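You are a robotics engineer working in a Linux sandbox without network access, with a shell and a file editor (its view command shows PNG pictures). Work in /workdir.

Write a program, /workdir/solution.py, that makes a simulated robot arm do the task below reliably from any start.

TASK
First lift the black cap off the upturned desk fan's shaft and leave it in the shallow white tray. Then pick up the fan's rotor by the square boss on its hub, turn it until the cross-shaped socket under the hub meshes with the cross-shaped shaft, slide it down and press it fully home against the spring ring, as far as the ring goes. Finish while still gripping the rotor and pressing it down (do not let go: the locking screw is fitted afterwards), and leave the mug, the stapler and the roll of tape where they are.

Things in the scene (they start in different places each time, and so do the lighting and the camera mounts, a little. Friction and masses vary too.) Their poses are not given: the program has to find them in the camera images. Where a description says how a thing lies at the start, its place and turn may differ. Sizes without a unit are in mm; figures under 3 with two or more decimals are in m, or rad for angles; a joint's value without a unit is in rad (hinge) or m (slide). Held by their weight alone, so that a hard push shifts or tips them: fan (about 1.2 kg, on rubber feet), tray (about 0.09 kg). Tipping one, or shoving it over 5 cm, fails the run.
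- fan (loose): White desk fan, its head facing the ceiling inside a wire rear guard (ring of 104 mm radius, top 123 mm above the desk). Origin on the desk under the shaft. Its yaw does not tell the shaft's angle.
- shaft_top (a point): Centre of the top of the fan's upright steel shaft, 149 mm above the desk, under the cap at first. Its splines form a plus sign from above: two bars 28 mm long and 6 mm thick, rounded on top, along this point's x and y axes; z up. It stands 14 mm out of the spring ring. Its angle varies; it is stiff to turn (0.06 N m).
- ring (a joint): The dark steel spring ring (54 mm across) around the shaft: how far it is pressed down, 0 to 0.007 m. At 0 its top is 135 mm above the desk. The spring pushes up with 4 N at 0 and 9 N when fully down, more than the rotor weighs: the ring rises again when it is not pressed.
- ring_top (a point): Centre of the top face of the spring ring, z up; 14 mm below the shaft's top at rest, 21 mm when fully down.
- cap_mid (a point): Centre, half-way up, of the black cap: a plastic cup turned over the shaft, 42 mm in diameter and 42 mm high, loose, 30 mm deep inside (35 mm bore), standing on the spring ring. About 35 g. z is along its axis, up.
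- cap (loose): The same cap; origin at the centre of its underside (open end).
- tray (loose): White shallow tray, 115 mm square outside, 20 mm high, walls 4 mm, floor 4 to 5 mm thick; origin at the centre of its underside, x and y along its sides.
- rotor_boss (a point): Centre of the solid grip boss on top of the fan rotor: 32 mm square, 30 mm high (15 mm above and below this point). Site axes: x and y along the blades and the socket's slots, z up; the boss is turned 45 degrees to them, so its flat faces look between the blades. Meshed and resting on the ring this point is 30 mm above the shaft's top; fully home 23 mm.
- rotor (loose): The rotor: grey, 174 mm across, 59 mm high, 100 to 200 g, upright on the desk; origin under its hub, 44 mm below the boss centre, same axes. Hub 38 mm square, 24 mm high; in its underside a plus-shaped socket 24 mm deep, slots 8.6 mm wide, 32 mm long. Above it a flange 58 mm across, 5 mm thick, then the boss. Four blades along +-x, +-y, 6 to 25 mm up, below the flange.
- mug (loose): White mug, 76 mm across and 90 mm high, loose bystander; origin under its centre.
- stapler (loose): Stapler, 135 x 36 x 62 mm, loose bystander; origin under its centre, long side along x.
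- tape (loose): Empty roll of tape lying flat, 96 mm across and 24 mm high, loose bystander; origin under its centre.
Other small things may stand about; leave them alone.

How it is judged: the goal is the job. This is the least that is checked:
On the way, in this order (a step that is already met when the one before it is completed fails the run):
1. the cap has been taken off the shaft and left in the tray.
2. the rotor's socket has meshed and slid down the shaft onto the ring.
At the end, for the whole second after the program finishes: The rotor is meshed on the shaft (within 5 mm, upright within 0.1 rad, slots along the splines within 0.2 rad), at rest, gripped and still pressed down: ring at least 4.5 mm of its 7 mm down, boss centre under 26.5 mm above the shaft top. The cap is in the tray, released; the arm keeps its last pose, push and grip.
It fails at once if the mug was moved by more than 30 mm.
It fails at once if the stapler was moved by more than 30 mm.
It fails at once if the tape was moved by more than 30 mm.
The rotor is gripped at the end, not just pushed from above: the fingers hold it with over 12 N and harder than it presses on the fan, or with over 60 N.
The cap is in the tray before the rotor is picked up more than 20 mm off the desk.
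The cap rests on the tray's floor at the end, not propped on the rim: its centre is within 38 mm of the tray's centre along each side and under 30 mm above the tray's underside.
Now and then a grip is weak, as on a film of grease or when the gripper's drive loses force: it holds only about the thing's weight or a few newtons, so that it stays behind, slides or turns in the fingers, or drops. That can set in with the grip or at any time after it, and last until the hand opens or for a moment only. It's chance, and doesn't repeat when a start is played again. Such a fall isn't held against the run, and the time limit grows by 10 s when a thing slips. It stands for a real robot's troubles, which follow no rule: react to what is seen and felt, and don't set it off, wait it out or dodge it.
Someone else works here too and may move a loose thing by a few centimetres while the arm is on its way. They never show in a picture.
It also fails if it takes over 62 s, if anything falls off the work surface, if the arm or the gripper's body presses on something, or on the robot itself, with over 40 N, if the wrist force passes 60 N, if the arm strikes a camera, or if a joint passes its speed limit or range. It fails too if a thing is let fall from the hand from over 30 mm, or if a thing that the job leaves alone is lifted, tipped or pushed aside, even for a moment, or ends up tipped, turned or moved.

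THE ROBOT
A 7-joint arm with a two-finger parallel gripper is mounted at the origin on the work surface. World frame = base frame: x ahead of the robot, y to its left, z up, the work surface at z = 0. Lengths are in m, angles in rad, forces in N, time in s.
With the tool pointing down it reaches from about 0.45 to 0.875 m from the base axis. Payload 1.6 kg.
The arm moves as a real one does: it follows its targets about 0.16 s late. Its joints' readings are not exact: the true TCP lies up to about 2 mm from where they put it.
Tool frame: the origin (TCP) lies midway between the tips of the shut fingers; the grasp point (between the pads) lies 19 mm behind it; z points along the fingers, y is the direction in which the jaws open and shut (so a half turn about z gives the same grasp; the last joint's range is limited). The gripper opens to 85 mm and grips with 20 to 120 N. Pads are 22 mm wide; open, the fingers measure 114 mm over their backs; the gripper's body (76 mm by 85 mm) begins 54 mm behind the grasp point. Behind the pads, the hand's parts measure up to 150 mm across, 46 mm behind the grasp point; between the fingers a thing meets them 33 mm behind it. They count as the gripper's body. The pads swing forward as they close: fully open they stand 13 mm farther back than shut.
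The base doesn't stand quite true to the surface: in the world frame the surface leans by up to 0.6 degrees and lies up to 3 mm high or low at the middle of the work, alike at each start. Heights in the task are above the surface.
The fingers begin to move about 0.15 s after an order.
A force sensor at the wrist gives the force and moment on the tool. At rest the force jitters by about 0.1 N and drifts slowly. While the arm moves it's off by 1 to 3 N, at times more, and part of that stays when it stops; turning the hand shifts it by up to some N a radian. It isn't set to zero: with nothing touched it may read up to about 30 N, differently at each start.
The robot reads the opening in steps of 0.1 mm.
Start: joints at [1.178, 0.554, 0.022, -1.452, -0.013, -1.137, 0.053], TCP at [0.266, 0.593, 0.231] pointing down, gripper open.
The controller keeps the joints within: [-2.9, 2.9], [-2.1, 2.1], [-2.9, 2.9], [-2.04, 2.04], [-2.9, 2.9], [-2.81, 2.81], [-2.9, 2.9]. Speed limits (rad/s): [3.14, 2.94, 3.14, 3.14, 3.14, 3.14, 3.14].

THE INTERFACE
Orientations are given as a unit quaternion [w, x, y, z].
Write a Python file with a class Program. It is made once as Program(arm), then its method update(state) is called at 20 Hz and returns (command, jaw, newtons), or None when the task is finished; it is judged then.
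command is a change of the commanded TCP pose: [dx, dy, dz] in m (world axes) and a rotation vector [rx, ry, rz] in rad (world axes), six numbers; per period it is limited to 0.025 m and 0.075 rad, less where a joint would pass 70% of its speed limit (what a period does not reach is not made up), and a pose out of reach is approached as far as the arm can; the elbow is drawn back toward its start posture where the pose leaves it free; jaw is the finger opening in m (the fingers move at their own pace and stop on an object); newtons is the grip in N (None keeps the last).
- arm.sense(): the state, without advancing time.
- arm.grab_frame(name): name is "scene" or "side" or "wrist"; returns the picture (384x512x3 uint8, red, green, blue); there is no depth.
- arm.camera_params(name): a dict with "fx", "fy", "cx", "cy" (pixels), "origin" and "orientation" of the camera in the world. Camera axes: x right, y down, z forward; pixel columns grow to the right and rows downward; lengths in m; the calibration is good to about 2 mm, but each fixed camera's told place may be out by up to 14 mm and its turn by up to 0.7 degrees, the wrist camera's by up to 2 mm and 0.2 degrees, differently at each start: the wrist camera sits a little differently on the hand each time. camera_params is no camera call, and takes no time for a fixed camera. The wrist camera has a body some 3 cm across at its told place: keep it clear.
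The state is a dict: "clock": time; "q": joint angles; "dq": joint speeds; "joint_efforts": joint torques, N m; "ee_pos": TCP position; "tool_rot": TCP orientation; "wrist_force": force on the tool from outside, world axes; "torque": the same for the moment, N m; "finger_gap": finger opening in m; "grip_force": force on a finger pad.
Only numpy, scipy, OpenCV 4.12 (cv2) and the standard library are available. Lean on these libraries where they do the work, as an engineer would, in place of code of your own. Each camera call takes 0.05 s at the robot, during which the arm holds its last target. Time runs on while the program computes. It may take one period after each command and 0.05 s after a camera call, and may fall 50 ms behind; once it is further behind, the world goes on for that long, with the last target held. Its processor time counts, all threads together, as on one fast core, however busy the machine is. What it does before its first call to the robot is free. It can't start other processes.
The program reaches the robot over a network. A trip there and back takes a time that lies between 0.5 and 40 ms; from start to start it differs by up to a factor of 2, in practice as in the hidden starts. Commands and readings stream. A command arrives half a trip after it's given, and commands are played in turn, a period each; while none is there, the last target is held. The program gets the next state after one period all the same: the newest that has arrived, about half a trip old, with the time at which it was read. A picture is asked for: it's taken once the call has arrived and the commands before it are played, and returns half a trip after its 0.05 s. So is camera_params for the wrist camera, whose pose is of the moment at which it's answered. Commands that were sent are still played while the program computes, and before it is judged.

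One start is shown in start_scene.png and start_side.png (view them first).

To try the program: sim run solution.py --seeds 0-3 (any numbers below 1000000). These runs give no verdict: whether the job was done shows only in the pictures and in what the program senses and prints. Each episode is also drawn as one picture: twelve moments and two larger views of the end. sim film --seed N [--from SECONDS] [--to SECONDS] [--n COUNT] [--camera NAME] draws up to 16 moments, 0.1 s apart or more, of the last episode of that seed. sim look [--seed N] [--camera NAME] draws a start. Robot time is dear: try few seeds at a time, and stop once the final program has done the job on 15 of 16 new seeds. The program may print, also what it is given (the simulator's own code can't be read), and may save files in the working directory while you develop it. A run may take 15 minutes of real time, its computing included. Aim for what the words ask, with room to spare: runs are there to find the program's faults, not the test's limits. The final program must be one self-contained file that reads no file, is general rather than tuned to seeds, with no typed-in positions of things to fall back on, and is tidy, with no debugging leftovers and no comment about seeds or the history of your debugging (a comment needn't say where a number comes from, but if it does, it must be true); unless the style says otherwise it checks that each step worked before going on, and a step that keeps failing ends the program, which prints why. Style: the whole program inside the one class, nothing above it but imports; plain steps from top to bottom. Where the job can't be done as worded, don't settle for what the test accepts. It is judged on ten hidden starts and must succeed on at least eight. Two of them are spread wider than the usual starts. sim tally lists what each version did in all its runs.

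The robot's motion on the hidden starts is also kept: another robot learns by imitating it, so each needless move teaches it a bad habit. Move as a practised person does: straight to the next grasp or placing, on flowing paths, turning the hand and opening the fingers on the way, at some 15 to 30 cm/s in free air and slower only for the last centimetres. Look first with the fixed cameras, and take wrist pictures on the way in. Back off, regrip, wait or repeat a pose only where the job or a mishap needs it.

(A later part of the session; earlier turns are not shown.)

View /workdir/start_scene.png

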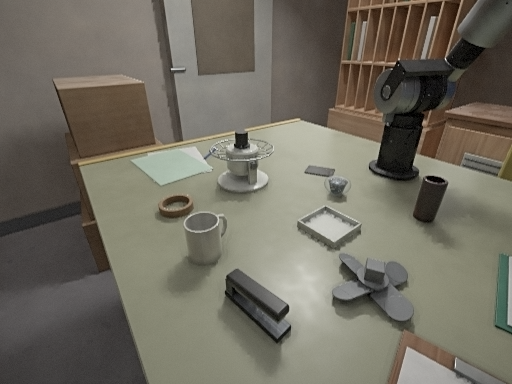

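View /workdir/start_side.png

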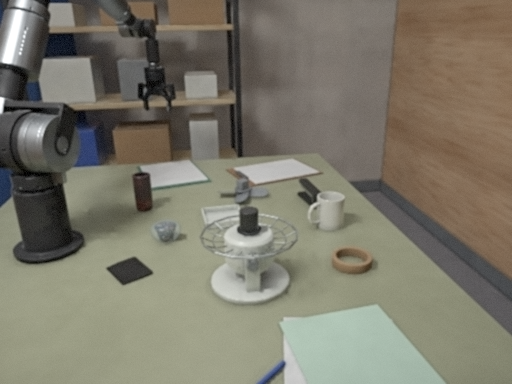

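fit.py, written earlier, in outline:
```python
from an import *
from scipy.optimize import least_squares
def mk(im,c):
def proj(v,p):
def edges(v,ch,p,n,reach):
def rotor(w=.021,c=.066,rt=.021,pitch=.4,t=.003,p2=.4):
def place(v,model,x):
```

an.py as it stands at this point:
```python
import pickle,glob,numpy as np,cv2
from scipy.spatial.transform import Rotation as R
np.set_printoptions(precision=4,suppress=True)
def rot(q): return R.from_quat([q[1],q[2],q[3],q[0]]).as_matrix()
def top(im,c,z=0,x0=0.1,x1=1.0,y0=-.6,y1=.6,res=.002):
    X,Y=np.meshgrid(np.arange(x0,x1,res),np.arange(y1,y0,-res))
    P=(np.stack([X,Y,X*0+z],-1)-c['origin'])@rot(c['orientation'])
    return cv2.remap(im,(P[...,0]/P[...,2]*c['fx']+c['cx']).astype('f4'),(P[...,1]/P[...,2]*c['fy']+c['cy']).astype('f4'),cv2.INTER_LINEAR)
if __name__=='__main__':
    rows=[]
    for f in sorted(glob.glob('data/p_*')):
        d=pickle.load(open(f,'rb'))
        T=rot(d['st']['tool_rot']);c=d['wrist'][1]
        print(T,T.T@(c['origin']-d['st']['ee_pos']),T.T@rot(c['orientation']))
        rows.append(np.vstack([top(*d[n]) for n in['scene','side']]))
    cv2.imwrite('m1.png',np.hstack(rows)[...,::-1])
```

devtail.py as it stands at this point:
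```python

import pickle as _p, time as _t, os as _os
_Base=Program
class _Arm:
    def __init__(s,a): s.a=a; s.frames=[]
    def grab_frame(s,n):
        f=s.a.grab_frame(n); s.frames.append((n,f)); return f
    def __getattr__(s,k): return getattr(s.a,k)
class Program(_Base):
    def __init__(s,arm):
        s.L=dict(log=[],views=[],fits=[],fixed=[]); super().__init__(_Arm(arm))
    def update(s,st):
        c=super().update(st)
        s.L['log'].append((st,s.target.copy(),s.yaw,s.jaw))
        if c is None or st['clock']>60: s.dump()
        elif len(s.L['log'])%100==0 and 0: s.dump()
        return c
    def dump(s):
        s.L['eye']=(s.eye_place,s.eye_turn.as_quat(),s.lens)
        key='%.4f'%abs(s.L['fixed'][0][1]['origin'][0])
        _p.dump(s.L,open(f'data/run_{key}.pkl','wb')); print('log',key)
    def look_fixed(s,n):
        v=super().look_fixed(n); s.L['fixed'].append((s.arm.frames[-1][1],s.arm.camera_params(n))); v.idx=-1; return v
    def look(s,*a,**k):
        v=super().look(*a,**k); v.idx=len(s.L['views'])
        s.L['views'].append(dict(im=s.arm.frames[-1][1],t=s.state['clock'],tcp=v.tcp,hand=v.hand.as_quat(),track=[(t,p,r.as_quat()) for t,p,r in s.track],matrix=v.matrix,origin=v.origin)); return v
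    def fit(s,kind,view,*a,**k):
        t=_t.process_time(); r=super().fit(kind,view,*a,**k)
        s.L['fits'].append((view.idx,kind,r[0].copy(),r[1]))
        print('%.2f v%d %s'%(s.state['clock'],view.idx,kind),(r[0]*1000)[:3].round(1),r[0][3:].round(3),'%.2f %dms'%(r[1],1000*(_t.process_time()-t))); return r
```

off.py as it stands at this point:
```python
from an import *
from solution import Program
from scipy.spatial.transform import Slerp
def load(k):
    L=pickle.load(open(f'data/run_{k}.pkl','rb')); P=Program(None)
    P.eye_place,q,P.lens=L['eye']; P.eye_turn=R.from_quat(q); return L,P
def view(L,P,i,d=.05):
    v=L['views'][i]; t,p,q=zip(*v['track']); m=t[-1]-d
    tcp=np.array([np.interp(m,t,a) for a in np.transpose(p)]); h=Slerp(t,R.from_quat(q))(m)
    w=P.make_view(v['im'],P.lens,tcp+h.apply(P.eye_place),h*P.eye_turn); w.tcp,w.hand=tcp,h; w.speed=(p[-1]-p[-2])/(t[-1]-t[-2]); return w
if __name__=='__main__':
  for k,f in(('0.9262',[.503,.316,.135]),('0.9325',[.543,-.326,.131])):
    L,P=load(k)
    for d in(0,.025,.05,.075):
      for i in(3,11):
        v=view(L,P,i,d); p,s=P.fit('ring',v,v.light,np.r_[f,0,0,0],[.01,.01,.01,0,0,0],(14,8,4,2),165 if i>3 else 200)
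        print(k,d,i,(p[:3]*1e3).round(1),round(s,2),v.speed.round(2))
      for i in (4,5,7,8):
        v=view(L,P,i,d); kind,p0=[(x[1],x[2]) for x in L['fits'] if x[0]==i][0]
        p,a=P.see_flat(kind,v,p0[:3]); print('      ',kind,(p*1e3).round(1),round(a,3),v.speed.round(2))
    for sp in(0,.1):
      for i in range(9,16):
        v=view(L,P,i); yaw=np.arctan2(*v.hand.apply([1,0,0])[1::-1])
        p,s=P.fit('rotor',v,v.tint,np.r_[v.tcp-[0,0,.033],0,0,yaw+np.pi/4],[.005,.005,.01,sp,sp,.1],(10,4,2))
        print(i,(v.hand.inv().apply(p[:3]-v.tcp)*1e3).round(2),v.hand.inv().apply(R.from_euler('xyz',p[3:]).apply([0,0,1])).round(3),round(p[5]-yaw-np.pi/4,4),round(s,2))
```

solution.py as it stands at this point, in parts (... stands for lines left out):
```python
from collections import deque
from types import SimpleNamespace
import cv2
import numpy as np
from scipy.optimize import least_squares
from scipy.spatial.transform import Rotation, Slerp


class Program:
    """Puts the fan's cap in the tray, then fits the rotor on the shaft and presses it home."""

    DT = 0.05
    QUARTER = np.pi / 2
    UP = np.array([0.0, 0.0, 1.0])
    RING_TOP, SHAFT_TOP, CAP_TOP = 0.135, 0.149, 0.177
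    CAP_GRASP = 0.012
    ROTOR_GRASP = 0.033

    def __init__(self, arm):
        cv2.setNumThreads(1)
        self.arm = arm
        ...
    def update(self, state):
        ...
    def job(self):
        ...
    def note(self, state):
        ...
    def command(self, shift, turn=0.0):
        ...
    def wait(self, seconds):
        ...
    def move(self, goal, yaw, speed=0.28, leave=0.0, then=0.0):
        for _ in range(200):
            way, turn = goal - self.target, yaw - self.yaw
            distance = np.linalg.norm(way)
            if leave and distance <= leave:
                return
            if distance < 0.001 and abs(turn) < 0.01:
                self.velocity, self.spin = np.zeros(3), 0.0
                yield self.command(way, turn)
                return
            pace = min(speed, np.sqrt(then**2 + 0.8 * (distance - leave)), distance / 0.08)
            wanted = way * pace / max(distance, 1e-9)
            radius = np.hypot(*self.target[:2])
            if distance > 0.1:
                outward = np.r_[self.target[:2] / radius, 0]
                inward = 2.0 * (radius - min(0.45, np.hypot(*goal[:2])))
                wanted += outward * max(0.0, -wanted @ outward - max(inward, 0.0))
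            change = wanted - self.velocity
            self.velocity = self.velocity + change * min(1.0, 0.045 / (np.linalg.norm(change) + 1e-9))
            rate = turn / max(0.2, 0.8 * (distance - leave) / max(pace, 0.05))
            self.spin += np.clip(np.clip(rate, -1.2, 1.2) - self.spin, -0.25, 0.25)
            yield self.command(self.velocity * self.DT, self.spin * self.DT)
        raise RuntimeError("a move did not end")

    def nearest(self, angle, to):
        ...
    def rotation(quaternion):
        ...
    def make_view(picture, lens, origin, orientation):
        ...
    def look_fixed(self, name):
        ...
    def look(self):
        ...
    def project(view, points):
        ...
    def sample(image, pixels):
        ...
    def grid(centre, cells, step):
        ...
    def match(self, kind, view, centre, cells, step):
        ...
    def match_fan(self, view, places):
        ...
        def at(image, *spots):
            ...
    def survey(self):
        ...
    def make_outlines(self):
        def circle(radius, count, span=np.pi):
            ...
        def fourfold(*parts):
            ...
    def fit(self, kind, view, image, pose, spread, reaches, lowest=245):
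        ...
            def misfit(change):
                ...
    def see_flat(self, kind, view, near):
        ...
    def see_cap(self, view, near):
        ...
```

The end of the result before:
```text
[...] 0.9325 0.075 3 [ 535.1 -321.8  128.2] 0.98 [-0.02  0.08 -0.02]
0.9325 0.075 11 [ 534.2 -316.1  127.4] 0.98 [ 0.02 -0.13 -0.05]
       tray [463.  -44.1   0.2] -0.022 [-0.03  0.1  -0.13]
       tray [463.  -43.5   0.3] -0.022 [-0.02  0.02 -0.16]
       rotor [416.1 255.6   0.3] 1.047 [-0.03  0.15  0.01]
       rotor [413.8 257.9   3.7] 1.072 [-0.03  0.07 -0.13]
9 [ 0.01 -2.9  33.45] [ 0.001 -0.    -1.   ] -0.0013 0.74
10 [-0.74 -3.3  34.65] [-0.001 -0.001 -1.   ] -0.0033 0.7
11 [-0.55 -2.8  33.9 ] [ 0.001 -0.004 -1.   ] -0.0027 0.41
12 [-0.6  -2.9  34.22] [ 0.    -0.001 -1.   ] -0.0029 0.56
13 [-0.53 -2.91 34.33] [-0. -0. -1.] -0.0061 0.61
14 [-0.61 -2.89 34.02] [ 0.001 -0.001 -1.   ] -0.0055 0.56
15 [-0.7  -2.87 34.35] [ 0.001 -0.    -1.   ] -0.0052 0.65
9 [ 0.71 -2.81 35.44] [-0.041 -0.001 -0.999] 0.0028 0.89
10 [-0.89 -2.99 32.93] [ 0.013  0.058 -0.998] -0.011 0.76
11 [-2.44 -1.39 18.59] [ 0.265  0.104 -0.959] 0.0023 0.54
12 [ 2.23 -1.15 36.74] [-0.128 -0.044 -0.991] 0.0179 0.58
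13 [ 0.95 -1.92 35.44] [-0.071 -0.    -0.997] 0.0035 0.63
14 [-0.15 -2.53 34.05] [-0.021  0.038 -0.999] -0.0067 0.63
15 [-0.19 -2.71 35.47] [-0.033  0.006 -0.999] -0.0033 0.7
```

```bash
cd /workdir; cat > cal.py <<'E'
from off import *
import fit as F
from scipy.optimize import least_squares
V=[];X=[]
for k in('0.9262','0.9325'):
    L,P=load(k)
    for i in(7,8,9,10):
        v=view(L,P,i); yaw=np.arctan2(*v.hand.apply([1,0,0])[1::-1])
        p0=[x[2] for x in L['fits'] if x[0]==i][0] if i<9 else np.r_[v.tcp-[0,0,.034],0,0,yaw+np.pi/4]
        p,s=P.fit('rotor',v,v.tint,p0,[.005,.005,.01,0,0,.1],(10,4,2))
        im=L['views'][i]['im']
        V.append(dict(im=im,o=v.origin,P=v.matrix,tint=v.tint*100,yellow=v.tint*np.exp(v.light),lum=np.exp(v.light)));X.append(p[[0,1,2,5]])
c0=np.array([P.lens['cx'],P.lens['cy']]);f=P.lens['fx']
for ch in('tint','yellow'):
  for usek in(0,1):
    sh=np.array([.023,.064,.023,.35,.003,.35,0]);x=np.array(X)
    for it in range(3):
        E=[F.edges(v,ch,*F.place(v,F.rotor(*sh[:6]),y),2.5) for v,y in zip(V,x)]
        def res(y):
            m=F.rotor(*y[:6]);o=[]
            for v,e,z in zip(V,E,y[7:].reshape(-1,4)):
                u=F.proj(v,F.place(v,m,z)[0]); u=c0+(u-c0)*(1+usek*y[6]*((u-c0)**2).sum(1,keepdims=True)/f**2)
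                ok=(e[0][:,1]<243)|((abs(e[0][:,0]-270)>75)&(e[0][:,1]<292)&(z[2]>-1)&(v['o'][2]-z[2]<.18))
                o.append(((u-e[0])*e[1]).sum(1)*ok)
            return np.r_[np.hstack(o),(y[1]+y[2]-.087)*1e4]
        r=least_squares(res,np.r_[sh,x.ravel()],loss='cauchy',f_scale=.4,x_scale='jac',max_nfev=15);sh=r.x[:7];x=r.x[7:].reshape(-1,4)
    print(ch,sh.round(5),np.median(abs(r.fun[r.fun!=0])),(x[:,2]*1e3).round(1))
o=[];rr=r.fun[:-1].reshape(len(V),-1)
for v,e,q in zip(V,E,rr):
    im=v['im'].copy()
    for u,m,d in zip(e[0],e[1],q):
        if d: cv2.line(im,tuple(u.round().astype(int)),tuple((u-m*d*15).round().astype(int)),(255,0,0),1)
    o.append(im)
cv2.imwrite('m1.png',np.vstack([np.hstack(o[:4]),np.hstack(o[4:])])[...,::-1])
E
python3 cal.py
```

View /workdir/m1.png

```text
tint [ 2.3140e-02  6.3750e-02  2.3250e-02  3.5067e-01  2.4000e-04  3.4623e-01
 -2.3623e+11] 0.3342256602779151 [-2.3 -3.6 -2.4 70.7  1.8  0.7  1.  76.2]
tint [ 0.0232  0.0637  0.0233  0.3005 -0.0023  0.2957  0.0262] 0.327321894995646 [-2.9 -4.  -2.5 70.5  1.4  0.5  1.1 75.9]
yellow [     0.0231      0.064       0.0231      0.3348      0.0004      0.332
 202690.8371] 0.2906011849332959 [-2.1 -3.6 -2.4 71.   3.5  1.3  1.8 77.3]
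yellow [ 0.0231  0.0639  0.0231  0.3536  0.0014  0.3523 -0.0002] 0.3070727932525902 [-2.2 -3.7 -2.6 70.8  3.2  1.   1.5 77.1]
```

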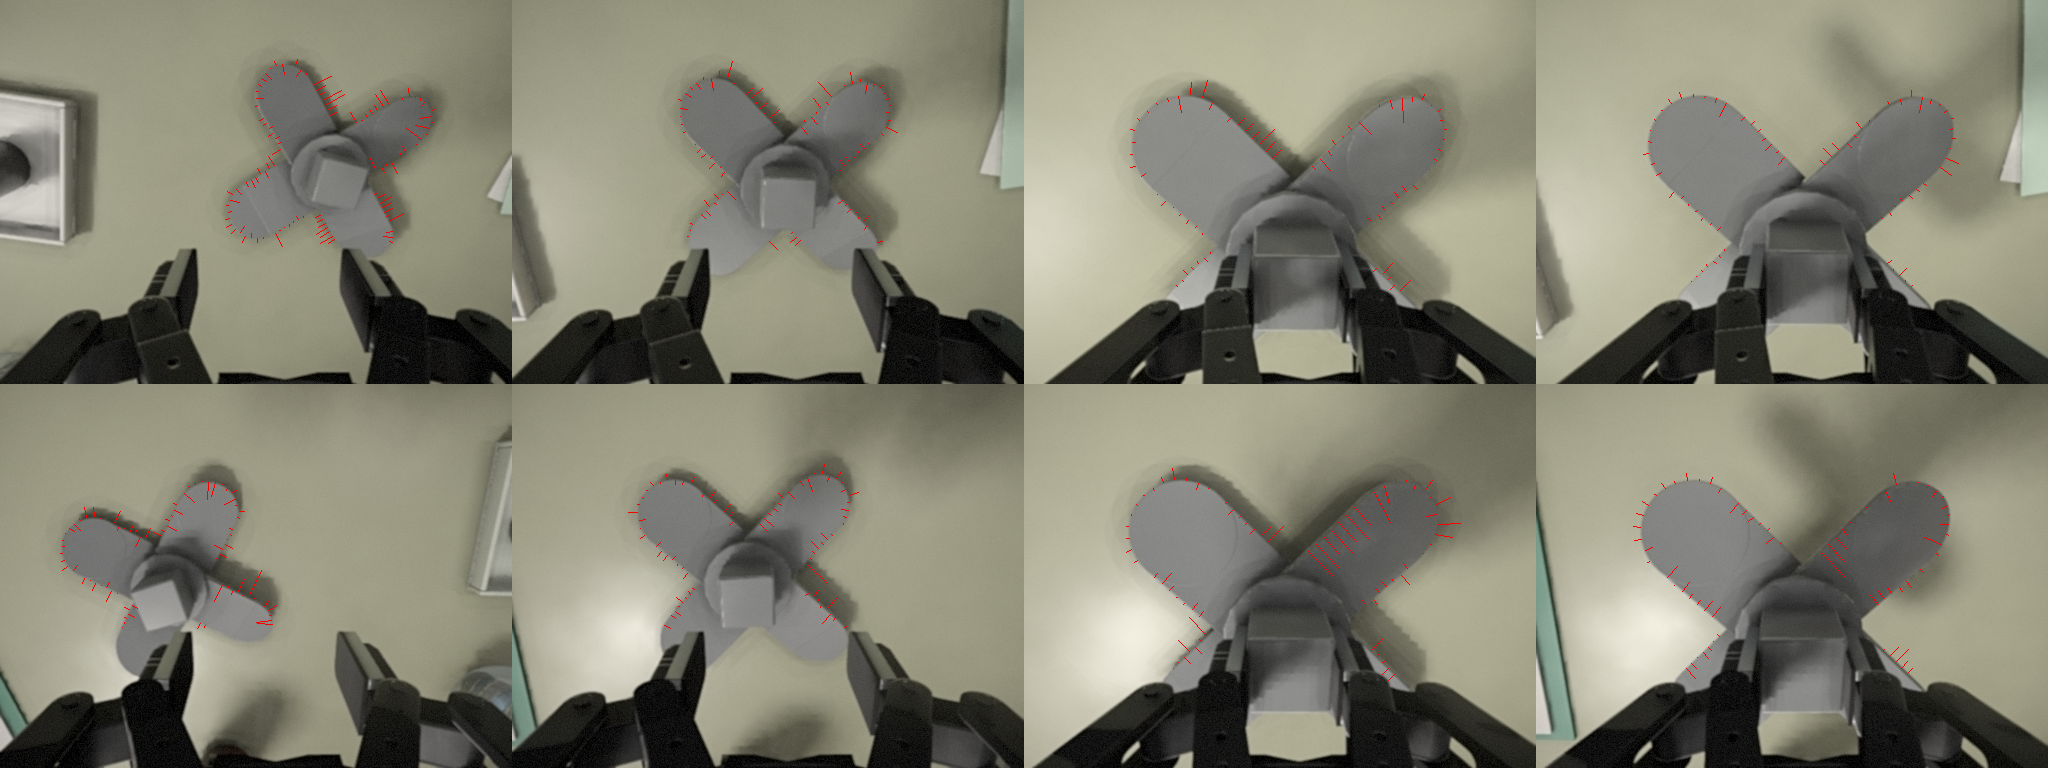

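```bash
cd /workdir; cp solution.py v1.py; cat > solution.py <<'E'
from collections import deque
from types import SimpleNamespace

import cv2
import numpy as np
from scipy.optimize import least_squares
from scipy.spatial.transform import Rotation, Slerp


class Program:
    """Puts the fan's cap in the tray, then fits the rotor on the shaft and presses it home.

    Each step is a generator that yields one command per period. A step whose check fails raises
    RuntimeError and is tried again. Units: m, rad, N, s. A thing's place is the centre of its
    underside; the fan's place is the centre of the spring ring's top.
    """

    DT = 0.05
    UP = np.array([0.0, 0.0, 1.0])
    QUARTER = np.pi / 2
    TRIES = 4
    RING_HEIGHT = 0.135
    SHAFT_LENGTH = 0.014        # out of the ring
    CAP_SIZE, BOSS_SIZE = 0.042, 0.032
    CAP_GRASP, ROTOR_GRASP = 0.012, 0.031       # TCP above the thing's underside
    CAP_GRIP, ROTOR_GRIP = 20.0, 80.0
    PRESS = 16.0                # the spring takes 9 N; the rest rests on the ring's stop

    def __init__(self, arm):
        cv2.setNumThreads(1)
        self.arm = arm
        self.outlines = self.make_outlines()
        self.track = deque(maxlen=8)
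        self.velocity, self.spin = np.zeros(3), np.zeros(3)
        self.jaw, self.newtons = 0.085, self.CAP_GRIP
        self.held = None
        self.steps = self.job()

    def update(self, state):
        self.note(state)
        return next(self.steps, None)

    # ---------------------------------------------------------------- the job

    def job(self):
        self.survey()
        for name, pick, place in (("cap", self.pick_cap, self.place_cap), ("rotor", self.pick_rotor, self.fit_rotor)):
            for attempt in range(self.TRIES):
                try:
                    yield from pick(again=attempt > 0)
                    yield from place()
                    break
                except RuntimeError as reason:
                    print(f"{self.clock:.1f} s, {name}: {reason}")
                    yield from self.let_go()
            else:
                print(f"Giving up: the {name} step failed {self.TRIES} times.")
                return
        print("Done: the cap is in the tray, and the rotor is gripped and pressed home.")

    def pick_cap(self, again):
        self.jaw = 0.072
        aim = self.pointing_down(self.bearing(self.fan) + self.side * 0.6)
        if again:
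            cap, aim = yield from self.search_cap()
        else:
            cap, aim = yield from self.close_in(self.see_capped_fan, self.fan, aim, 0.125, 0.075)
            self.fan = cap
        yield from self.grasp("cap", cap, aim, self.CAP_GRASP, self.CAP_SIZE, self.CAP_GRIP)

    def place_cap(self):
        aim, start = self.aim, self.target
        yield from self.move(start + 0.075 * self.UP, aim, speed=0.18, leave=0.035, then=0.15)
        over_tray = self.tray * [1, 1, 0] + max(start[2] + 0.015, 0.15) * self.UP
        if np.linalg.norm((start - self.fan)[:2]) < 0.01:
            yield from self.move(over_tray, aim, leave=np.linalg.norm(over_tray - self.target) - 0.075, then=0.2)
            if not self.see_shaft(self.look()):
                print("The shaft was not seen on the way to the tray.")
        yield from self.move(over_tray, aim, leave=0.05, then=0.2)
        self.tray, _ = yield from self.close_in(self.see_tray, self.tray, aim, 0.115, 0.065)
        floor = self.tray + 0.0045 * self.UP - aim.apply(self.held.place)
        yield from self.move(floor + 0.005 * self.UP, aim, speed=0.1)
        yield from self.touch_down(floor[2] - 0.007)
        yield from self.open_jaw(0.06)
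        yield from self.move(self.tray + 0.15 * self.UP, aim, leave=0.045, then=0.18)
        cap = self.see_loose_cap(self.look(), self.tray, 0.06)
        if cap is None or not self.in_tray(cap[0]):
            raise RuntimeError("the cap is not in the tray")

    def pick_rotor(self, again):
        self.jaw = 0.062
        if again:
            yield from self.search_rotor()
        hand = self.pointing_down(self.bearing(self.rotor) + self.side * 1.0)
        aim = self.square_to(self.rotor_turn, hand)
        self.rotor, aim = yield from self.close_in(self.see_rotor, self.rotor, aim, 0.145, 0.09)
        yield from self.grasp("rotor", self.rotor, aim, self.ROTOR_GRASP, self.BOSS_SIZE, self.ROTOR_GRIP)

    def fit_rotor(self):
        yield from self.lift_rotor()
        for _ in range(self.TRIES):
            yield from self.line_up()
            if (yield from self.mesh()):
                break
            print(f"{self.clock:.1f} s, rotor: the socket did not mesh")
            yield from self.move(self.target + 0.04 * self.UP, self.aim, speed=0.12, leave=0.015, then=0.1)
        else:
            raise RuntimeError("the socket will not mesh")
        yield from self.press_home()

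    def lift_rotor(self):
        start = self.target
        top = start * [1, 1, 0] + max(0.225, start[2] + 0.09) * self.UP
        yield from self.move(top, self.aim, leave=0.09, then=0.28)
        self.see_held_rotor(self.look())

    def line_up(self):
        """Bring the socket over the shaft, camera first, so that the shaft shows between two blades."""
        lead = np.interp(np.hypot(*self.fan[:2]), [0.44, 0.54], [1.5, 0.9])
        hand = self.pointing_down(self.bearing(self.fan) + self.side * lead)
        for attempt in range(self.TRIES):
            goal, hand = self.over_shaft(0.055, hand)
            yield from self.move(goal - hand.apply([0.055, 0, 0]), hand, leave=0.012, then=0.08)
            before, turn, view = self.fan, self.shaft_turn, self.look()
            self.see_held_rotor(view)
            if (self.see_shaft(view) and np.linalg.norm((self.fan - before)[:2]) < 0.02
                    and (self.over_shaft(0, hand)[1] * view.hand.inv()).magnitude() < 0.25):
                break
        else:
            raise RuntimeError("the shaft cannot be seen")
        goal, hand = self.over_shaft(0.011, hand)
        yield from self.move(goal, hand, speed=0.13)

    def over_shaft(self, height, hand):
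        """The hand's pose that holds the socket's mouth at this height over the shaft, slots along the splines."""
        fits = [self.shaft_turn * Rotation.from_euler("z", k * self.QUARTER) * self.held.turn.inv() for k in range(4)]
        aim = min(fits, key=lambda fit: (fit * hand.inv()).magnitude())
        return self.fan + (self.SHAFT_LENGTH + height) * self.UP - aim.apply(self.held.place), aim

    def mesh(self):
        """Slide down the shaft, giving way to side forces; where it sits on top, turn and circle under light load."""
        top = self.over_shaft(0, self.aim)[0]
        yield from self.glide_to_rest(top)
        aim, stuck = self.aim, 0
        while self.tcp[2] > top[2] - 0.010:
            load = self.force - self.unloaded
            shift, turn = self.give_way(load), np.zeros(3)
            if load[2] < 3.0:
                shift[2] = -self.DT * (0.022 if self.tcp[2] > top[2] - 0.005 else 0.03) * (0.4 if stuck else 1)
            else:
                shift[2] = self.tcp[2] - 0.0008 - self.target[2]
                stuck += 1
                wander = lambda n: 0.00005 * n * np.array([np.cos(0.4 * n), np.sin(0.4 * n), 0])
                shift += wander(stuck) - wander(stuck - 1)
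                turn = (Rotation.from_euler("z", 0.1 * np.sin(0.3 * stuck)) * aim * self.aim.inv()).as_rotvec()
            if stuck > 60:
                return False
            yield self.command(shift, turn)
            self.check_grip()
        return True

    def press_home(self):
        for _ in range(self.TRIES):
            steady, landed = 0, False
            for _ in range(100):
                load = self.force - self.unloaded
                shift = self.give_way(load)
                if landed:
                    shift[2] = np.clip(0.00002 * (load[2] - self.PRESS), -0.0005, 0.0005)
                elif load[2] < 11.0:
                    shift[2] = -0.012 * self.DT
                else:
                    shift[2], landed = self.tcp[2] - 0.002 - self.target[2], True
                yield self.command(shift)
                steady = steady + 1 if landed and abs(load[2] - self.PRESS) < 3.0 else 0
                if steady >= 7:
                    break
            before = self.held.place
            self.see_held_rotor(self.look())
            sunk = self.over_shaft(0, self.aim)[0][2] - self.tcp[2]
            if sunk < 0.015:
                raise RuntimeError("the rotor stopped short of the ring's stop")
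            if steady >= 7 and self.grip > 0.8 * self.ROTOR_GRIP and abs(self.held.place[2] - before[2]) < 0.003:
                return
            print(f"{self.clock:.1f} s, rotor: the grip is weak, gripping again")
            yield from self.regrip_on_shaft()
        raise RuntimeError("the grip stays too weak to press")

    def regrip_on_shaft(self):
        resting = self.tcp + self.aim.apply(self.held.place) + 0.007 * self.UP
        yield from self.move(self.tcp + 0.008 * self.UP, self.aim, speed=0.05)
        yield from self.open_jaw(0.048)
        yield from self.grasp("rotor", resting, self.aim, self.ROTOR_GRASP, self.BOSS_SIZE, self.ROTOR_GRIP)
        self.see_held_rotor(self.look())

    # ---------------------------------------------------------------- handling

    def close_in(self, see, place, aim, high, low):
        """Come down over a thing, correcting its place and the hand's turn from wrist pictures on the way."""
        height, leave = high, 0.035
        for _ in range(6):
            yield from self.move(place - aim.apply([0, 0, height]), aim, leave=leave, then=0.13)
            seen, leave = see(self.look(), place, aim), 0.015
            if seen is None:
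                height = max(height, high) + 0.03
                continue
            change = np.linalg.norm((seen[0] - place)[:2])
            place, aim = seen
            if height == low and change < 0.012:
                return place, aim
            height = low
        raise RuntimeError("the wrist camera does not find what it looks for")

    def grasp(self, name, place, aim, depth, width, newtons):
        goal = place - aim.apply([0, 0, depth])
        yield from self.move(goal, aim, speed=0.13)
        yield from self.catch_up(goal, 0.005)
        for _ in range(3):
            self.jaw, self.newtons = 0.0, newtons
            firm = 0
            for _ in range(20):
                yield from self.wait(1)
                firm = firm + 1 if self.grip > 0.6 * newtons else 0
                if firm == 2:
                    break
            if abs(self.gap - width) > 0.006:
                raise RuntimeError("the fingers did not close on it squarely")
            if firm == 2:
                self.held = SimpleNamespace(name=name, width=width, place=aim.inv().apply(place - goal),
                                            turn=Rotation.from_euler("xz", [np.pi, np.pi / 4]))
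                return
            print(f"{self.clock:.1f} s, {name}: the grip is weak, gripping again")
            yield from self.open_jaw(width + 0.016)
        raise RuntimeError("the grip stays weak")

    def check_grip(self):
        if self.held and self.gap < self.held.width - 0.008:
            self.held = None
            raise RuntimeError("it slipped out of the fingers")

    def open_jaw(self, width):
        self.jaw, self.held = width, None
        for _ in range(14):
            yield from self.wait(1)
            if self.gap > width - 0.014 and self.grip < 1.0:
                break

    def touch_down(self, lowest):
        unloaded = self.force[2]
        while self.force[2] - unloaded < 2.5 and self.tcp[2] > lowest:
            yield self.command(-0.02 * self.DT * self.UP)
            self.check_grip()
        yield self.command((self.tcp[2] - self.target[2]) * self.UP)

    def glide_to_rest(self, top):
        """Sink on slowly while the arm settles over the shaft, and zero the force sensor there."""
        forces = []
        for _ in range(5):
            yield self.command(-0.02 * self.DT * self.UP)
            forces.append(self.force)
        if np.linalg.norm((self.tcp - top)[:2]) > 0.0015:
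            yield from self.catch_up(self.target, 0.001)
        self.unloaded = np.mean(forces[-3:], axis=0)

    def give_way(self, load):
        sideways = load * [1, 1, 0]
        size = np.linalg.norm(sideways)
        return sideways / max(size, 1e-9) * np.clip(size - 1.5, 0, 8) * 0.0006 * self.DT

    def let_go(self):
        """After a mishap: stop, and rise clear with an empty hand."""
        yield from self.move(self.target + self.velocity * 0.15, self.aim)
        yield from self.open_jaw(0.07)

    def search_cap(self):
        raise RuntimeError("lost")
        yield

    def search_rotor(self):
        raise RuntimeError("lost")
        yield

    def in_tray(self, place):
        return abs(self.tray_turn.inv().apply(place - self.tray)[:2]).max() < 0.036

    # ---------------------------------------------------------------- motion

    def note(self, state):
        self.clock, self.gap, self.grip = state["clock"], state["finger_gap"], state["grip_force"]
        self.tcp, self.force = np.array(state["ee_pos"]), np.array(state["wrist_force"])
        self.hand = self.rotation(state["tool_rot"])
        if not self.track or self.clock > self.track[-1][0]:
            self.track.append((self.clock, self.tcp, self.hand))

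    def command(self, shift, turn=(0.0, 0.0, 0.0)):
        shift, turn = self.limit(shift, 0.024), self.limit(turn, 0.07)
        self.target, self.aim = self.target + shift, Rotation.from_rotvec(turn) * self.aim
        return np.r_[shift, turn], self.jaw, self.newtons

    def wait(self, periods):
        self.velocity, self.spin = np.zeros(3), np.zeros(3)
        for _ in range(periods):
            yield self.command(np.zeros(3))

    def move(self, goal, aim, speed=0.28, leave=0.0, then=0.0):
        """Steer to a pose and stop there or, given `leave`, hand over that far from it at about the speed `then`."""
        unloaded = self.force[2]
        for _ in range(200):
            way, turn = goal - self.target, (aim * self.aim.inv()).as_rotvec()
            distance, angle = np.linalg.norm(way), np.linalg.norm(turn)
            if distance <= leave and angle < 0.12 and leave:
                return
            if distance < 0.001 and angle < 0.01:
                self.velocity, self.spin = np.zeros(3), np.zeros(3)
                yield self.command(way, turn)
                return
            ahead = max(distance - leave, 0.0)
            pace = min(speed, np.sqrt(then**2 + 0.8 * ahead), distance / 0.08)
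            wanted = way * pace / max(distance, 1e-9)
            if distance > 0.1:      # bend the path around the base, where the arm cannot reach
                radius = np.hypot(*self.target[:2])
                outward = self.target * [1, 1, 0] / radius
                room = max(radius - min(0.45, np.hypot(*goal[:2])), 0.0)
                wanted += outward * max(0.0, -wanted @ outward - 2.0 * room)
            self.velocity = self.velocity + self.limit(wanted - self.velocity, 0.045)
            rate = self.limit(turn / max(0.18, 0.75 * ahead / max(pace, 0.05)), 1.2)
            self.spin = self.spin + self.limit(rate - self.spin, 0.25)
            yield self.command(self.velocity * self.DT, self.spin * self.DT)
            self.check_grip()
            if self.force[2] - unloaded > 12.0 and way[2] < 0:
                self.velocity = np.zeros(3)
                yield self.command(self.tcp + 0.005 * self.UP - self.target)
                raise RuntimeError("the hand met something on its way down")
        raise RuntimeError("a move did not end")

    def catch_up(self, goal, within):
        """Let the lagging arm arrive; if it falls short of its target, steer on from where it is."""
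        for _ in range(3):
            for _ in range(10):
                if np.linalg.norm(self.tcp - goal) < within:
                    return
                yield from self.wait(1)
            aim, self.target, self.aim = self.aim, self.tcp, self.hand
            yield from self.move(goal, aim, speed=0.08)
        raise RuntimeError("the arm cannot reach it")

    @staticmethod
    def limit(vector, most):
        return np.asarray(vector) * min(1.0, most / (np.linalg.norm(vector) + 1e-12))

    @staticmethod
    def rotation(quaternion):
        return Rotation.from_quat(np.roll(quaternion, -1))

    @staticmethod
    def bearing(place):
        return np.arctan2(place[1], place[0])

    @staticmethod
    def pointing_down(yaw):
        return Rotation.from_euler("xz", [np.pi, yaw])

    def square_to(self, rotor_turn, hand):
        """Of the four grasps on the boss's faces, the one nearest to this turn of the hand."""
        grasps = [rotor_turn * self.pointing_down((k + 0.5) * self.QUARTER) for k in range(4)]
        return min(grasps, key=lambda grasp: (grasp * hand.inv()).magnitude())

    # ---------------------------------------------------------------- finding things

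    def survey(self):
        """Rough places of the fan, the tray and the rotor from the two fixed cameras."""
        self.lens = self.arm.camera_params("wrist")
        self.eye_place = self.hand.inv().apply(self.lens["origin"] - self.tcp)
        self.eye_turn = self.hand.inv() * self.rotation(self.lens["orientation"])
        self.target, self.aim = self.tcp, self.hand
        self.first_views = [self.look_fixed("scene"), self.look_fixed("side")]
        fan, _ = self.locate("fan", self.first_views, [])
        self.tray, self.tray_turn = self.locate("tray", self.first_views, [fan])
        self.rotor, self.rotor_turn = self.locate("rotor", self.first_views, [fan, self.tray])
        self.fan, self.shaft_turn = fan + self.RING_HEIGHT * self.UP, Rotation.identity()
        self.side = np.sign(self.bearing(fan) - self.bearing(self.rotor))

    def locate(self, kind, views, taken):
        places = self.grid(np.array([0.58, 0.0, 0.0]), 80, 0.006)[:, 25:-30]
        reach = np.linalg.norm(places, axis=2)
        free = (reach > 0.38) & (reach < 0.88)
        for place in taken:
            free &= np.linalg.norm(places - place * [1, 1, 0], axis=2) > 0.13
        found = [self.match_fan(view, places) if kind == "fan" else self.match(kind, view, places) for view in views]
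        # Peaks are widened, because the cameras' mounts are out by a centimetre or two.
        a, b = [cv2.GaussianBlur(cv2.dilate(np.clip(score, 0, 1)**2, np.ones((5, 5))), (0, 0), 1.5) for score, _ in found]
        total = free * ((np.sqrt(a) + np.sqrt(b))**2 if kind == "fan" else a + b)
        place = places[np.unravel_index(total.argmax(), total.shape)]
        near = np.linalg.norm(places - place, axis=2) < 0.03
        score, angle = max(found, key=lambda pair: pair[0][near].max())
        return place, Rotation.from_euler("z", angle[near][score[near].argmax()])

    def see_capped_fan(self, view, near, aim):
        pose, share = self.find("capped", view, near, 0.09, view.light, [0.01, 0.01, 0.0005, 0, 0, 0])
        return (pose[:3], aim) if share > 0.5 else None

    def see_tray(self, view, near, aim):
        pose, share = self.find("tray", view, near, 0.09, -view.white, [0.01, 0.01, 0.004, 0, 0, 0.2])
        if share < 0.5:
            return None
        self.tray_turn = Rotation.from_euler("z", pose[5])
        return pose[:3], aim

    def see_rotor(self, view, near, aim):
        pose, share = self.find("rotor", view, near, 0.09, view.tint, [0.01, 0.01, 0.004, 0, 0, 0.2])
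        if share < 0.5:
            return None
        self.rotor_turn = Rotation.from_euler("xyz", pose[3:])
        return pose[:3], self.square_to(self.rotor_turn, aim)

    def see_shaft(self, view):
        """Update the fan's place from the ring's edge, and the shaft's angle from the bright ridges of its bars."""
        pose, share = self.find("ring", view, self.fan, 0.07, view.light, [0.01, 0.01, 0.002, 0, 0, 0])
        if share < 0.4:
            return False
        angles = np.radians(np.arange(180))
        along = np.c_[np.cos(angles), np.sin(angles), 0 * angles][:, None, None]
        lines = (pose[:3] + 0.013 * self.UP + along * np.linspace(-0.012, 0.012, 25)[:, None]
                 + np.cross(self.UP, along) * np.linspace(-0.002, 0.002, 9)[:, None, None])
        pixels = self.project(view, lines).reshape(180, -1, 2)
        ridge = self.sample(view.light, pixels).reshape(180, 9, 25).mean(2).max(1)
        cross = ridge[:90] + ridge[90:]
        if np.ptp(cross) < 0.3 or self.sample(view.hidden, pixels).mean() > 0.1:
            return False
        peak = np.clip(cross - cross.min() - 0.7 * np.ptp(cross), 0, None)
        self.fan = pose[:3]
        self.shaft_turn = Rotation.from_euler("z", np.angle(peak @ np.exp(4j * angles[:90])) / 4)
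        return True

    def see_held_rotor(self, view):
        """Measure how the rotor sits in the hand. The same camera sees the shaft, so its mounting error cancels."""
        image = view.tint + 0.2 * view.light
        start = np.r_[view.tcp + view.hand.apply(self.held.place), (view.hand * self.held.turn).as_euler("xyz")]
        pose, share = self.fit("rotor", view, image, start, [0.004, 0.004, 0.01, 0, 0, 0.05], (12, 5, 2), view.fingers)
        if share > 0.35:
            self.held.place = view.hand.inv().apply(pose[:3] - view.tcp)
            self.held.turn = view.hand.inv() * Rotation.from_euler("xyz", pose[3:])

    def see_loose_cap(self, view, near, reach):
        pose, share = self.find("cap", view, near + 0.0045 * self.UP, reach, view.light, [0.01, 0.01, 0.001, 0, 0, 0])
        return (pose[:3], None) if share > 0.4 else None

    def find(self, kind, view, near, reach, image, spread):
        """Match a thing's shape around a place, then fit its outline."""
        step = 0.004 if kind in ("tray", "rotor") else 0.002
        places = self.grid(near, round(reach / step), step)
        score, angle = self.match(kind, view, places)
        best = np.unravel_index(score.argmax(), score.shape)
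        reaches = (12, 5, 2) if step > 0.002 else (5, 3, 2)
        return self.fit(kind, view, image, np.r_[places[best], 0, 0, angle[best]], spread, reaches, view.hidden)

    # ---------------------------------------------------------------- pictures

    def look_fixed(self, name):
        lens = self.arm.camera_params(name)
        return self.make_view(self.arm.grab_frame(name), lens, lens["origin"], self.rotation(lens["orientation"]))

    def look(self):
        """A wrist picture, with the hand's pose at the moment it was taken: one period before it returns."""
        picture = self.arm.grab_frame("wrist")
        self.note(self.arm.sense())
        return self.wrist_view(picture)

    def wrist_view(self, picture):
        clocks, places, turns = zip(*self.track)
        moment = max(clocks[-1] - self.DT, clocks[0])
        tcp = np.array([np.interp(moment, clocks, axis) for axis in np.transpose(places)])
        hand = Slerp(clocks, Rotation.concatenate(turns))(moment)
        view = self.make_view(picture, self.lens, tcp + hand.apply(self.eye_place), hand * self.eye_turn)
        view.tcp, view.hand = tcp, hand
        pads = self.project(view, tcp + hand.apply([[0.011, side * self.gap / 2, 0] for side in (-1, 1)]))
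        rows, columns = np.ogrid[:picture.shape[0], :picture.shape[1]]
        beyond = abs(columns - pads[:, 0].mean()) - 0.55 * np.ptp(pads[:, 0])
        fingers = (beyond > -10) & (rows > pads[0, 1] + np.clip(2 * (beyond - 30), 0, 45)) | (rows > 365)
        view.fingers = fingers.astype(np.float32)
        view.hidden = view.fingers.copy()
        if self.held:
            points = self.held.turn.apply(self.outlines[self.held.name][0]) + self.held.place
            pixels = self.project(view, tcp + hand.apply(points)).astype(np.int32)
            shape = pixels if self.held.name == "rotor" else cv2.convexHull(pixels)
            cv2.fillPoly(view.hidden, [shape], 1.0)
            cv2.polylines(view.hidden, [shape], True, 1.0, 12)
        return view

    @staticmethod
    def make_view(picture, lens, origin, orientation):
        """A camera's matrix and its picture as brightness and yellowness: the desk is yellowish, the parts are not."""
        red, green, blue = cv2.split(picture.astype(np.float32))
        level = (red + green + blue) / 3 + 6
        light, tint = np.log(level), cv2.GaussianBlur(((red + green) / 2 - blue) / level, (0, 0), 0.7)
        inner = np.array([[lens["fx"], 0, lens["cx"]], [0, lens["fy"], lens["cy"]], [0, 0, 1]])
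        back = orientation.inv().as_matrix()
        return SimpleNamespace(origin=np.array(origin), matrix=inner @ np.c_[back, -back @ origin], light=light, tint=tint,
                               grey=-tint * np.exp(0.4 * light), white=light - 6 * tint, hidden=np.zeros_like(light))

    @staticmethod
    def project(view, points):
        pixels = points @ view.matrix[:, :3].T + view.matrix[:, 3]
        return pixels[..., :2] / pixels[..., 2:]

    @staticmethod
    def sample(image, pixels):
        return cv2.remap(image, pixels.astype(np.float32), None, cv2.INTER_LINEAR, borderMode=cv2.BORDER_REPLICATE)

    @staticmethod
    def grid(centre, cells, step):
        y, x = np.mgrid[-cells:cells + 1, -cells:cells + 1] * step
        return np.dstack([x, y, 0 * x]) + centre

    def match(self, kind, view, places):
        """How well a thing's shape from above fits at each place of a grid, and at which angle."""
        image, height, size = {"rotor": (view.grey, 0.014, 0.1), "tray": (view.white, 0.014, 0.08),
                               "ring": (-view.light, 0.0, 0.04), "capped": (-view.light, 0.0, 0.055),
                               "cap": (-view.light, 0.035, 0.034)}[kind]
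        step = places[0, 1, 0] - places[0, 0, 0]
        margin = int(size / step)
        y, x = np.mgrid[-margin:places.shape[0] + margin, -margin:places.shape[1] + margin] * step
        pixels = self.project(view, places[0, 0] + np.dstack([x, y, 0 * x + height]))
        plan = self.sample(image, pixels)
        hidden = (self.sample(view.hidden, pixels) > 0) | (abs(pixels - [256, 192]) > [256, 192]).any(2)
        plan[hidden] = np.median(plan)
        x, y, _ = self.grid(0, margin, step).transpose(2, 0, 1)
        angles = np.arange(8 if kind in ("tray", "rotor") else 1) * self.QUARTER / 8
        scores = []
        for angle in angles:
            across, along = np.sort(np.abs([x * np.cos(angle) + y * np.sin(angle),
                                            y * np.cos(angle) - x * np.sin(angle)]), axis=0)
            if kind == "rotor":
                shape = np.hypot(np.maximum(along - 0.064, 0), across) < 0.022
            elif kind == "tray":
                shape = along < 0.0575
            else:
                shape = np.hypot(x, y) < (0.021 if kind == "cap" else 0.027)
            if kind == "capped":    # the cap's top, as the camera sees it against the ring's plane
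                ray = places.mean((0, 1)) - view.origin
                grow = self.CAP_SIZE / (-ray[2] - self.CAP_SIZE)
                shape |= np.hypot(x - grow * ray[0], y - grow * ray[1]) < 0.021 * (1 + grow)
            scores.append(cv2.matchTemplate(plan, shape.astype(np.float32), cv2.TM_CCOEFF_NORMED))
        score = np.max(scores, 0)
        if kind == "rotor":         # grey, not black like the stapler
            light = self.sample(view.light, pixels[margin:-margin, margin:-margin])
            score *= np.clip((cv2.blur(light, (7, 7)) - np.median(light) + 1.1) / 0.4, 0, 1)
        return score, angles[np.argmax(scores, 0)]

    def match_fan(self, view, places):
        """How much each place looks like the fan from the side: a lone dark cap on a white housing and base."""
        toward = (view.origin - places) * [1, 1, 0]
        toward /= np.linalg.norm(toward, axis=2, keepdims=True)
        aside = np.cross(self.UP, toward)

        def at(image, *spots):      # in mm toward the camera, aside and up
            return np.array([self.sample(image, self.project(view, places + (a * toward + b * aside + z * self.UP) / 1000))
                             for a, b, z in spots])

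        cap = at(view.light, (0, 0, 150), (0, 0, 175), (0, 11, 163), (0, -11, 163)).mean(0)
        housing = at(view.light, (45, 0, 120), (20, 38, 122), (20, -38, 122)).min(0)
        around = at(view.light, (0, 36, 172), (0, -36, 172), (-20, 0, 200)).min(0)
        body = at(view.white, (50, 25, 10), (50, -25, 10), (0, 60, 10), (0, -60, 10), (45, 0, 120)).mean(0)
        desk = np.median(at(view.white, (130, 0, 0), (0, 115, 0), (0, -115, 0), (90, 80, 0), (90, -80, 0)), 0)
        score = np.cbrt(np.clip([housing - cap, around - cap + 0.1, 2 * (body - desk)], 0, 1).prod(0))
        return score, np.zeros_like(score)

    def fit(self, kind, view, image, pose, spread, reaches, hidden):
        """Fit an outline to the edges where `image` rises outward, searching ever closer (`reaches`, in pixels).

        A pose is a place and xyz Euler angles; `spread` says how unsure each part is, 0 holding it fixed.
        Returns the pose and the share of the visible outline that lies on an edge.
        """
        points, normals, walls = self.outlines[kind]
        start, spread = np.array(pose, float), np.array(spread)
        pose, free = start.copy(), spread > 0
        offsets_for = lambda reach: np.arange(-reach - 1, reach + 1.1, 0.5)
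        for reach in reaches:
            turn = Rotation.from_euler("xyz", pose[3:])
            facing = ((view.origin - pose[:3] - turn.apply(points)) * turn.apply(normals)).sum(1) > 0
            rim = points + walls * facing[:, None]      # where a wall shows, its foot is the outline
            world = turn.apply(rim) + pose[:3]
            pixels = self.project(view, world)
            seen = (abs(pixels - [256, 192]) < [252, 188]).all(1) & (self.sample(hidden, pixels[None])[0] == 0)
            if kind in ("capped", "cap"):
                seen &= np.isin(np.arange(len(rim)), cv2.convexHull(pixels.astype(np.float32), returnPoints=False))
            if seen.sum() < 16:
                return pose, 0.0
            along = self.project(view, world + 1e-3 * turn.apply(np.cross(self.UP, normals))) - pixels
            along /= np.linalg.norm(along, axis=1, keepdims=True)
            out = along[:, ::-1] * [-1, 1]
            offsets = offsets_for(reach)
            line = pixels[:, None] + out[:, None] * offsets[:, None]
            profile = sum(self.sample(image, line + k * along[:, None]) for k in (-1, 0, 1)) / 3
            rise = profile[:, 4:] - profile[:, :-4]
            peak = rise[:, 1:-1].argmax(1) + 1
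            before, top, after = (rise[np.arange(len(peak)), peak + k] for k in (-1, 0, 1))
            shift = offsets[peak + 2] + 0.25 * np.clip((before - after) / (before - 2 * top + after - 1e-9), -1, 1)
            edge = pixels + out * shift[:, None]
            weight = seen * np.clip(top / max(np.percentile(top[seen], 60), 0.03), 0, 1)

            def misfit(change):
                trial = start.copy()
                trial[free] += change * spread[free]
                moved = self.project(view, Rotation.from_euler("xyz", trial[3:]).apply(rim) + trial[:3])
                return ((moved - edge) * out).sum(1)

            change = least_squares(lambda c: np.r_[weight * misfit(c), 0.3 * c], (pose - start)[free] / spread[free],
                                   loss="cauchy", f_scale=reach / 5, max_nfev=8, ftol=1e-3).x
            pose[free] = start[free] + change * spread[free]
        return pose, np.mean(((abs(misfit(change)) < 1) & (weight > 0.3))[seen])

    def make_outlines(self):
        """For each thing: points on its upper edges, their outward normals, and the way down the wall from each."""
        def arc(radius, count, span=np.pi):
            angles = ((np.arange(count) + 0.5) / count * 2 - 1) * span
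            normals = np.c_[np.cos(angles), np.sin(angles), 0 * angles]
            return radius * normals, normals

        def fourfold(*parts):
            return [np.vstack([Rotation.from_euler("z", k * self.QUARTER).apply(part) for k in range(4)]) for part in parts]

        tip, tip_normals = arc(0.023, 15, 1.45)
        edge = np.c_[np.linspace(0.032, 0.062, 9), np.full(9, 0.023), np.zeros(9)]
        blade = np.vstack([edge * [1, -1, 1], tip + [0.064, 0, 0], edge[::-1]])
        blade_normals = np.vstack([np.tile([0, -1, 0], (9, 1)), tip_normals, np.tile([0, 1, 0], (9, 1))])
        pitch = Rotation.from_euler("x", 0.35)
        wall = np.c_[np.full(15, 0.0575), np.linspace(-0.048, 0.048, 15), np.full(15, 0.02)]
        cap, normals = arc(0.0209, 48)
        ring, top = 0.0269 * normals, cap + self.CAP_SIZE * self.UP
        return {
            "rotor": fourfold(pitch.apply(blade) + 0.0155 * self.UP, pitch.apply(blade_normals), 0 * blade),
            "tray": fourfold(wall, np.tile([1, 0, 0], (15, 1)), np.tile(-0.02 * self.UP, (15, 1))),
            "ring": [ring, normals, 0 * ring - 0.004 * self.UP],
            "cap": [np.vstack([cap, top]), np.vstack([normals, normals]), np.zeros((96, 3))],
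            "capped": [np.vstack([ring, top]), np.vstack([normals, normals]), np.vstack([0 * ring - 0.004 * self.UP, 0 * top])],
        }
E
python3 - <<'E'
s=open('devtail.py').read()
s=s.replace("s.L['log'].append((st,s.target.copy(),s.yaw,s.jaw))","s.L['log'].append((st,s.target.copy(),s.bearing(s.aim.apply([1,0,0])),s.jaw))")
s=s.replace("s.state['clock']","s.clock").replace("origin=v.origin))","origin=v.origin,gap=s.gap,held=s.held and dict(name=s.held.name,width=s.held.width,place=s.held.place.copy(),turn=s.held.turn.as_quat())))")
s+='''    def see_shaft(s,v):
        r=super().see_shaft(v); print('   shaft',r,round(s.shaft_turn.as_rotvec()[2],3)); return r
    def see_held_rotor(s,v):
        r=super().see_held_rotor(v); print('   held',(s.held.place*1e3).round(1),s.held.turn.apply([0,0,1]).round(3)); return r
    def survey(s):
        super().survey(); print('rough',s.fan.round(3),s.tray.round(3),s.rotor.round(3))
'''
s=s.replace("_Base=Program","_Base=Program\nnp.set_printoptions(suppress=True)")
open('devtail.py','w').write(s)
E
cat > off.py <<'E'
from an import *
from solution import Program
from types import SimpleNamespace as NS
def load(k):
    L=pickle.load(open(f'data/run_{k}.pkl','rb')); P=Program(None)
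    P.eye_place,q,P.lens=L['eye']; P.eye_turn=R.from_quat(q); return L,P
def view(L,P,i):
    v=L['views'][i]; P.track=[(t,p,R.from_quat(q)) for t,p,q in v['track']]
    P.gap=v.get('gap') or min(L['log'],key=lambda l:abs(l[0]['clock']-v['t']))[0]['finger_gap']
    h=v.get('held'); P.held=h and NS(name=h['name'],width=h['width'],place=h['place'],turn=R.from_quat(h['turn']))
    if 'held' not in v and P.gap<.045: P.held=NS(name='cap' if P.gap>.035 else 'rotor',place=np.array([0,0,.012 if P.gap>.035 else .034]),turn=R.from_euler('xz',[np.pi,np.pi/4]))
    return P.wrist_view(v['im'])
if __name__=='__main__':
  o=[]
  for k,f in(('0.9262',[.51,.316,.135]),('0.9325',[.543,-.326,.135])):
    L,P=load(k);f=np.array(f)
    for i in(0,1): v=view(L,P,i); print(P.find('capped',v,f,.09,v.light,[.01,.01,.0005,0,0,0]))
    for i in(3,11,12):
        P.fan=f;v=view(L,P,i); print(P.find('ring',v,f,.07,v.light,[.01,.01,.002,0,0,0]),P.see_shaft(v),P.shaft_turn.as_rotvec()[2] if hasattr(P,'shaft_turn') else 0)
    for i in range(9,16):
        v=view(L,P,i);P.see_held_rotor(v);print(P.held.place*1e3)
    v=view(L,P,6);print(P.see_loose_cap(v,[x[2][:3] for x in L['fits'] if x[0]==5][0],.06))
    o.append(np.hstack([L['views'][i]['im']*(1-.5*view(L,P,i).hidden[...,None]*[0,1,1]) for i in(0,5,8,11)]))
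  cv2.imwrite('m1.png',np.vstack(o)[...,::-1].astype('u1'))
E
python3 off.py
```

View /workdir/m1.png

```text
(array([0.5024, 0.3159, 0.1309, 0.    , 0.    , 0.    ]), np.float64(0.8636363636363636))
(array([0.5016, 0.3161, 0.1304, 0.    , 0.    , 0.    ]), np.float64(0.74))
(array([0.5049, 0.3166, 0.1483, 0.    , 0.    , 0.    ]), np.float64(0.3958333333333333)) False 0
(array([0.5022, 0.3193, 0.1325, 0.    , 0.    , 0.    ]), np.float64(0.7777777777777778)) True 0.2642155772086668
(array([0.5022, 0.3175, 0.1339, 0.    , 0.    , 0.    ]), np.float64(1.0)) False 0.2642155772086668
[ 1.0998 -0.9184 29.9393]
[ 0.4757 -0.3432 33.9245]
[ 0.3898 -0.4269 33.6567]
[ 0.2352 -0.4193 33.6489]
[ 0.2593 -0.3374 33.6747]
[ 0.2375 -0.4073 33.5396]
[ 0.1391 -0.5321 33.7294]
(array([ 0.5089, -0.0018, -0.0017]), None)
(array([ 0.5341, -0.3204,  0.1283,  0.    ,  0.    ,  0.    ]), np.float64(0.84))
(array([ 0.5336, -0.3191,  0.1262,  0.    ,  0.    ,  0.    ]), np.float64(0.84))
(array([ 0.5347, -0.3195,  0.1285,  0.    ,  0.    ,  0.    ]), np.float64(0.9791666666666666)) True -0.5793917783629691
(array([ 0.5349, -0.3195,  0.1274,  0.    ,  0.    ,  0.    ]), np.float64(1.0)) True -0.5821554246493509
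(array([ 0.5389, -0.3228,  0.1344,  0.    ,  0.    ,  0.    ]), np.float64(0.75)) False -0.5821554246493509
[ 0.8449 -3.1225 31.6385]
[ 0.3004 -2.6292 32.1867]
[ 0.5043 -2.5865 32.6141]
[ 0.4077 -2.5608 32.1604]
[ 0.5141 -2.5978 32.3819]
[ 0.5327 -2.5654 32.3663]
[ 0.4584 -2.3535 32.1514]
None
```

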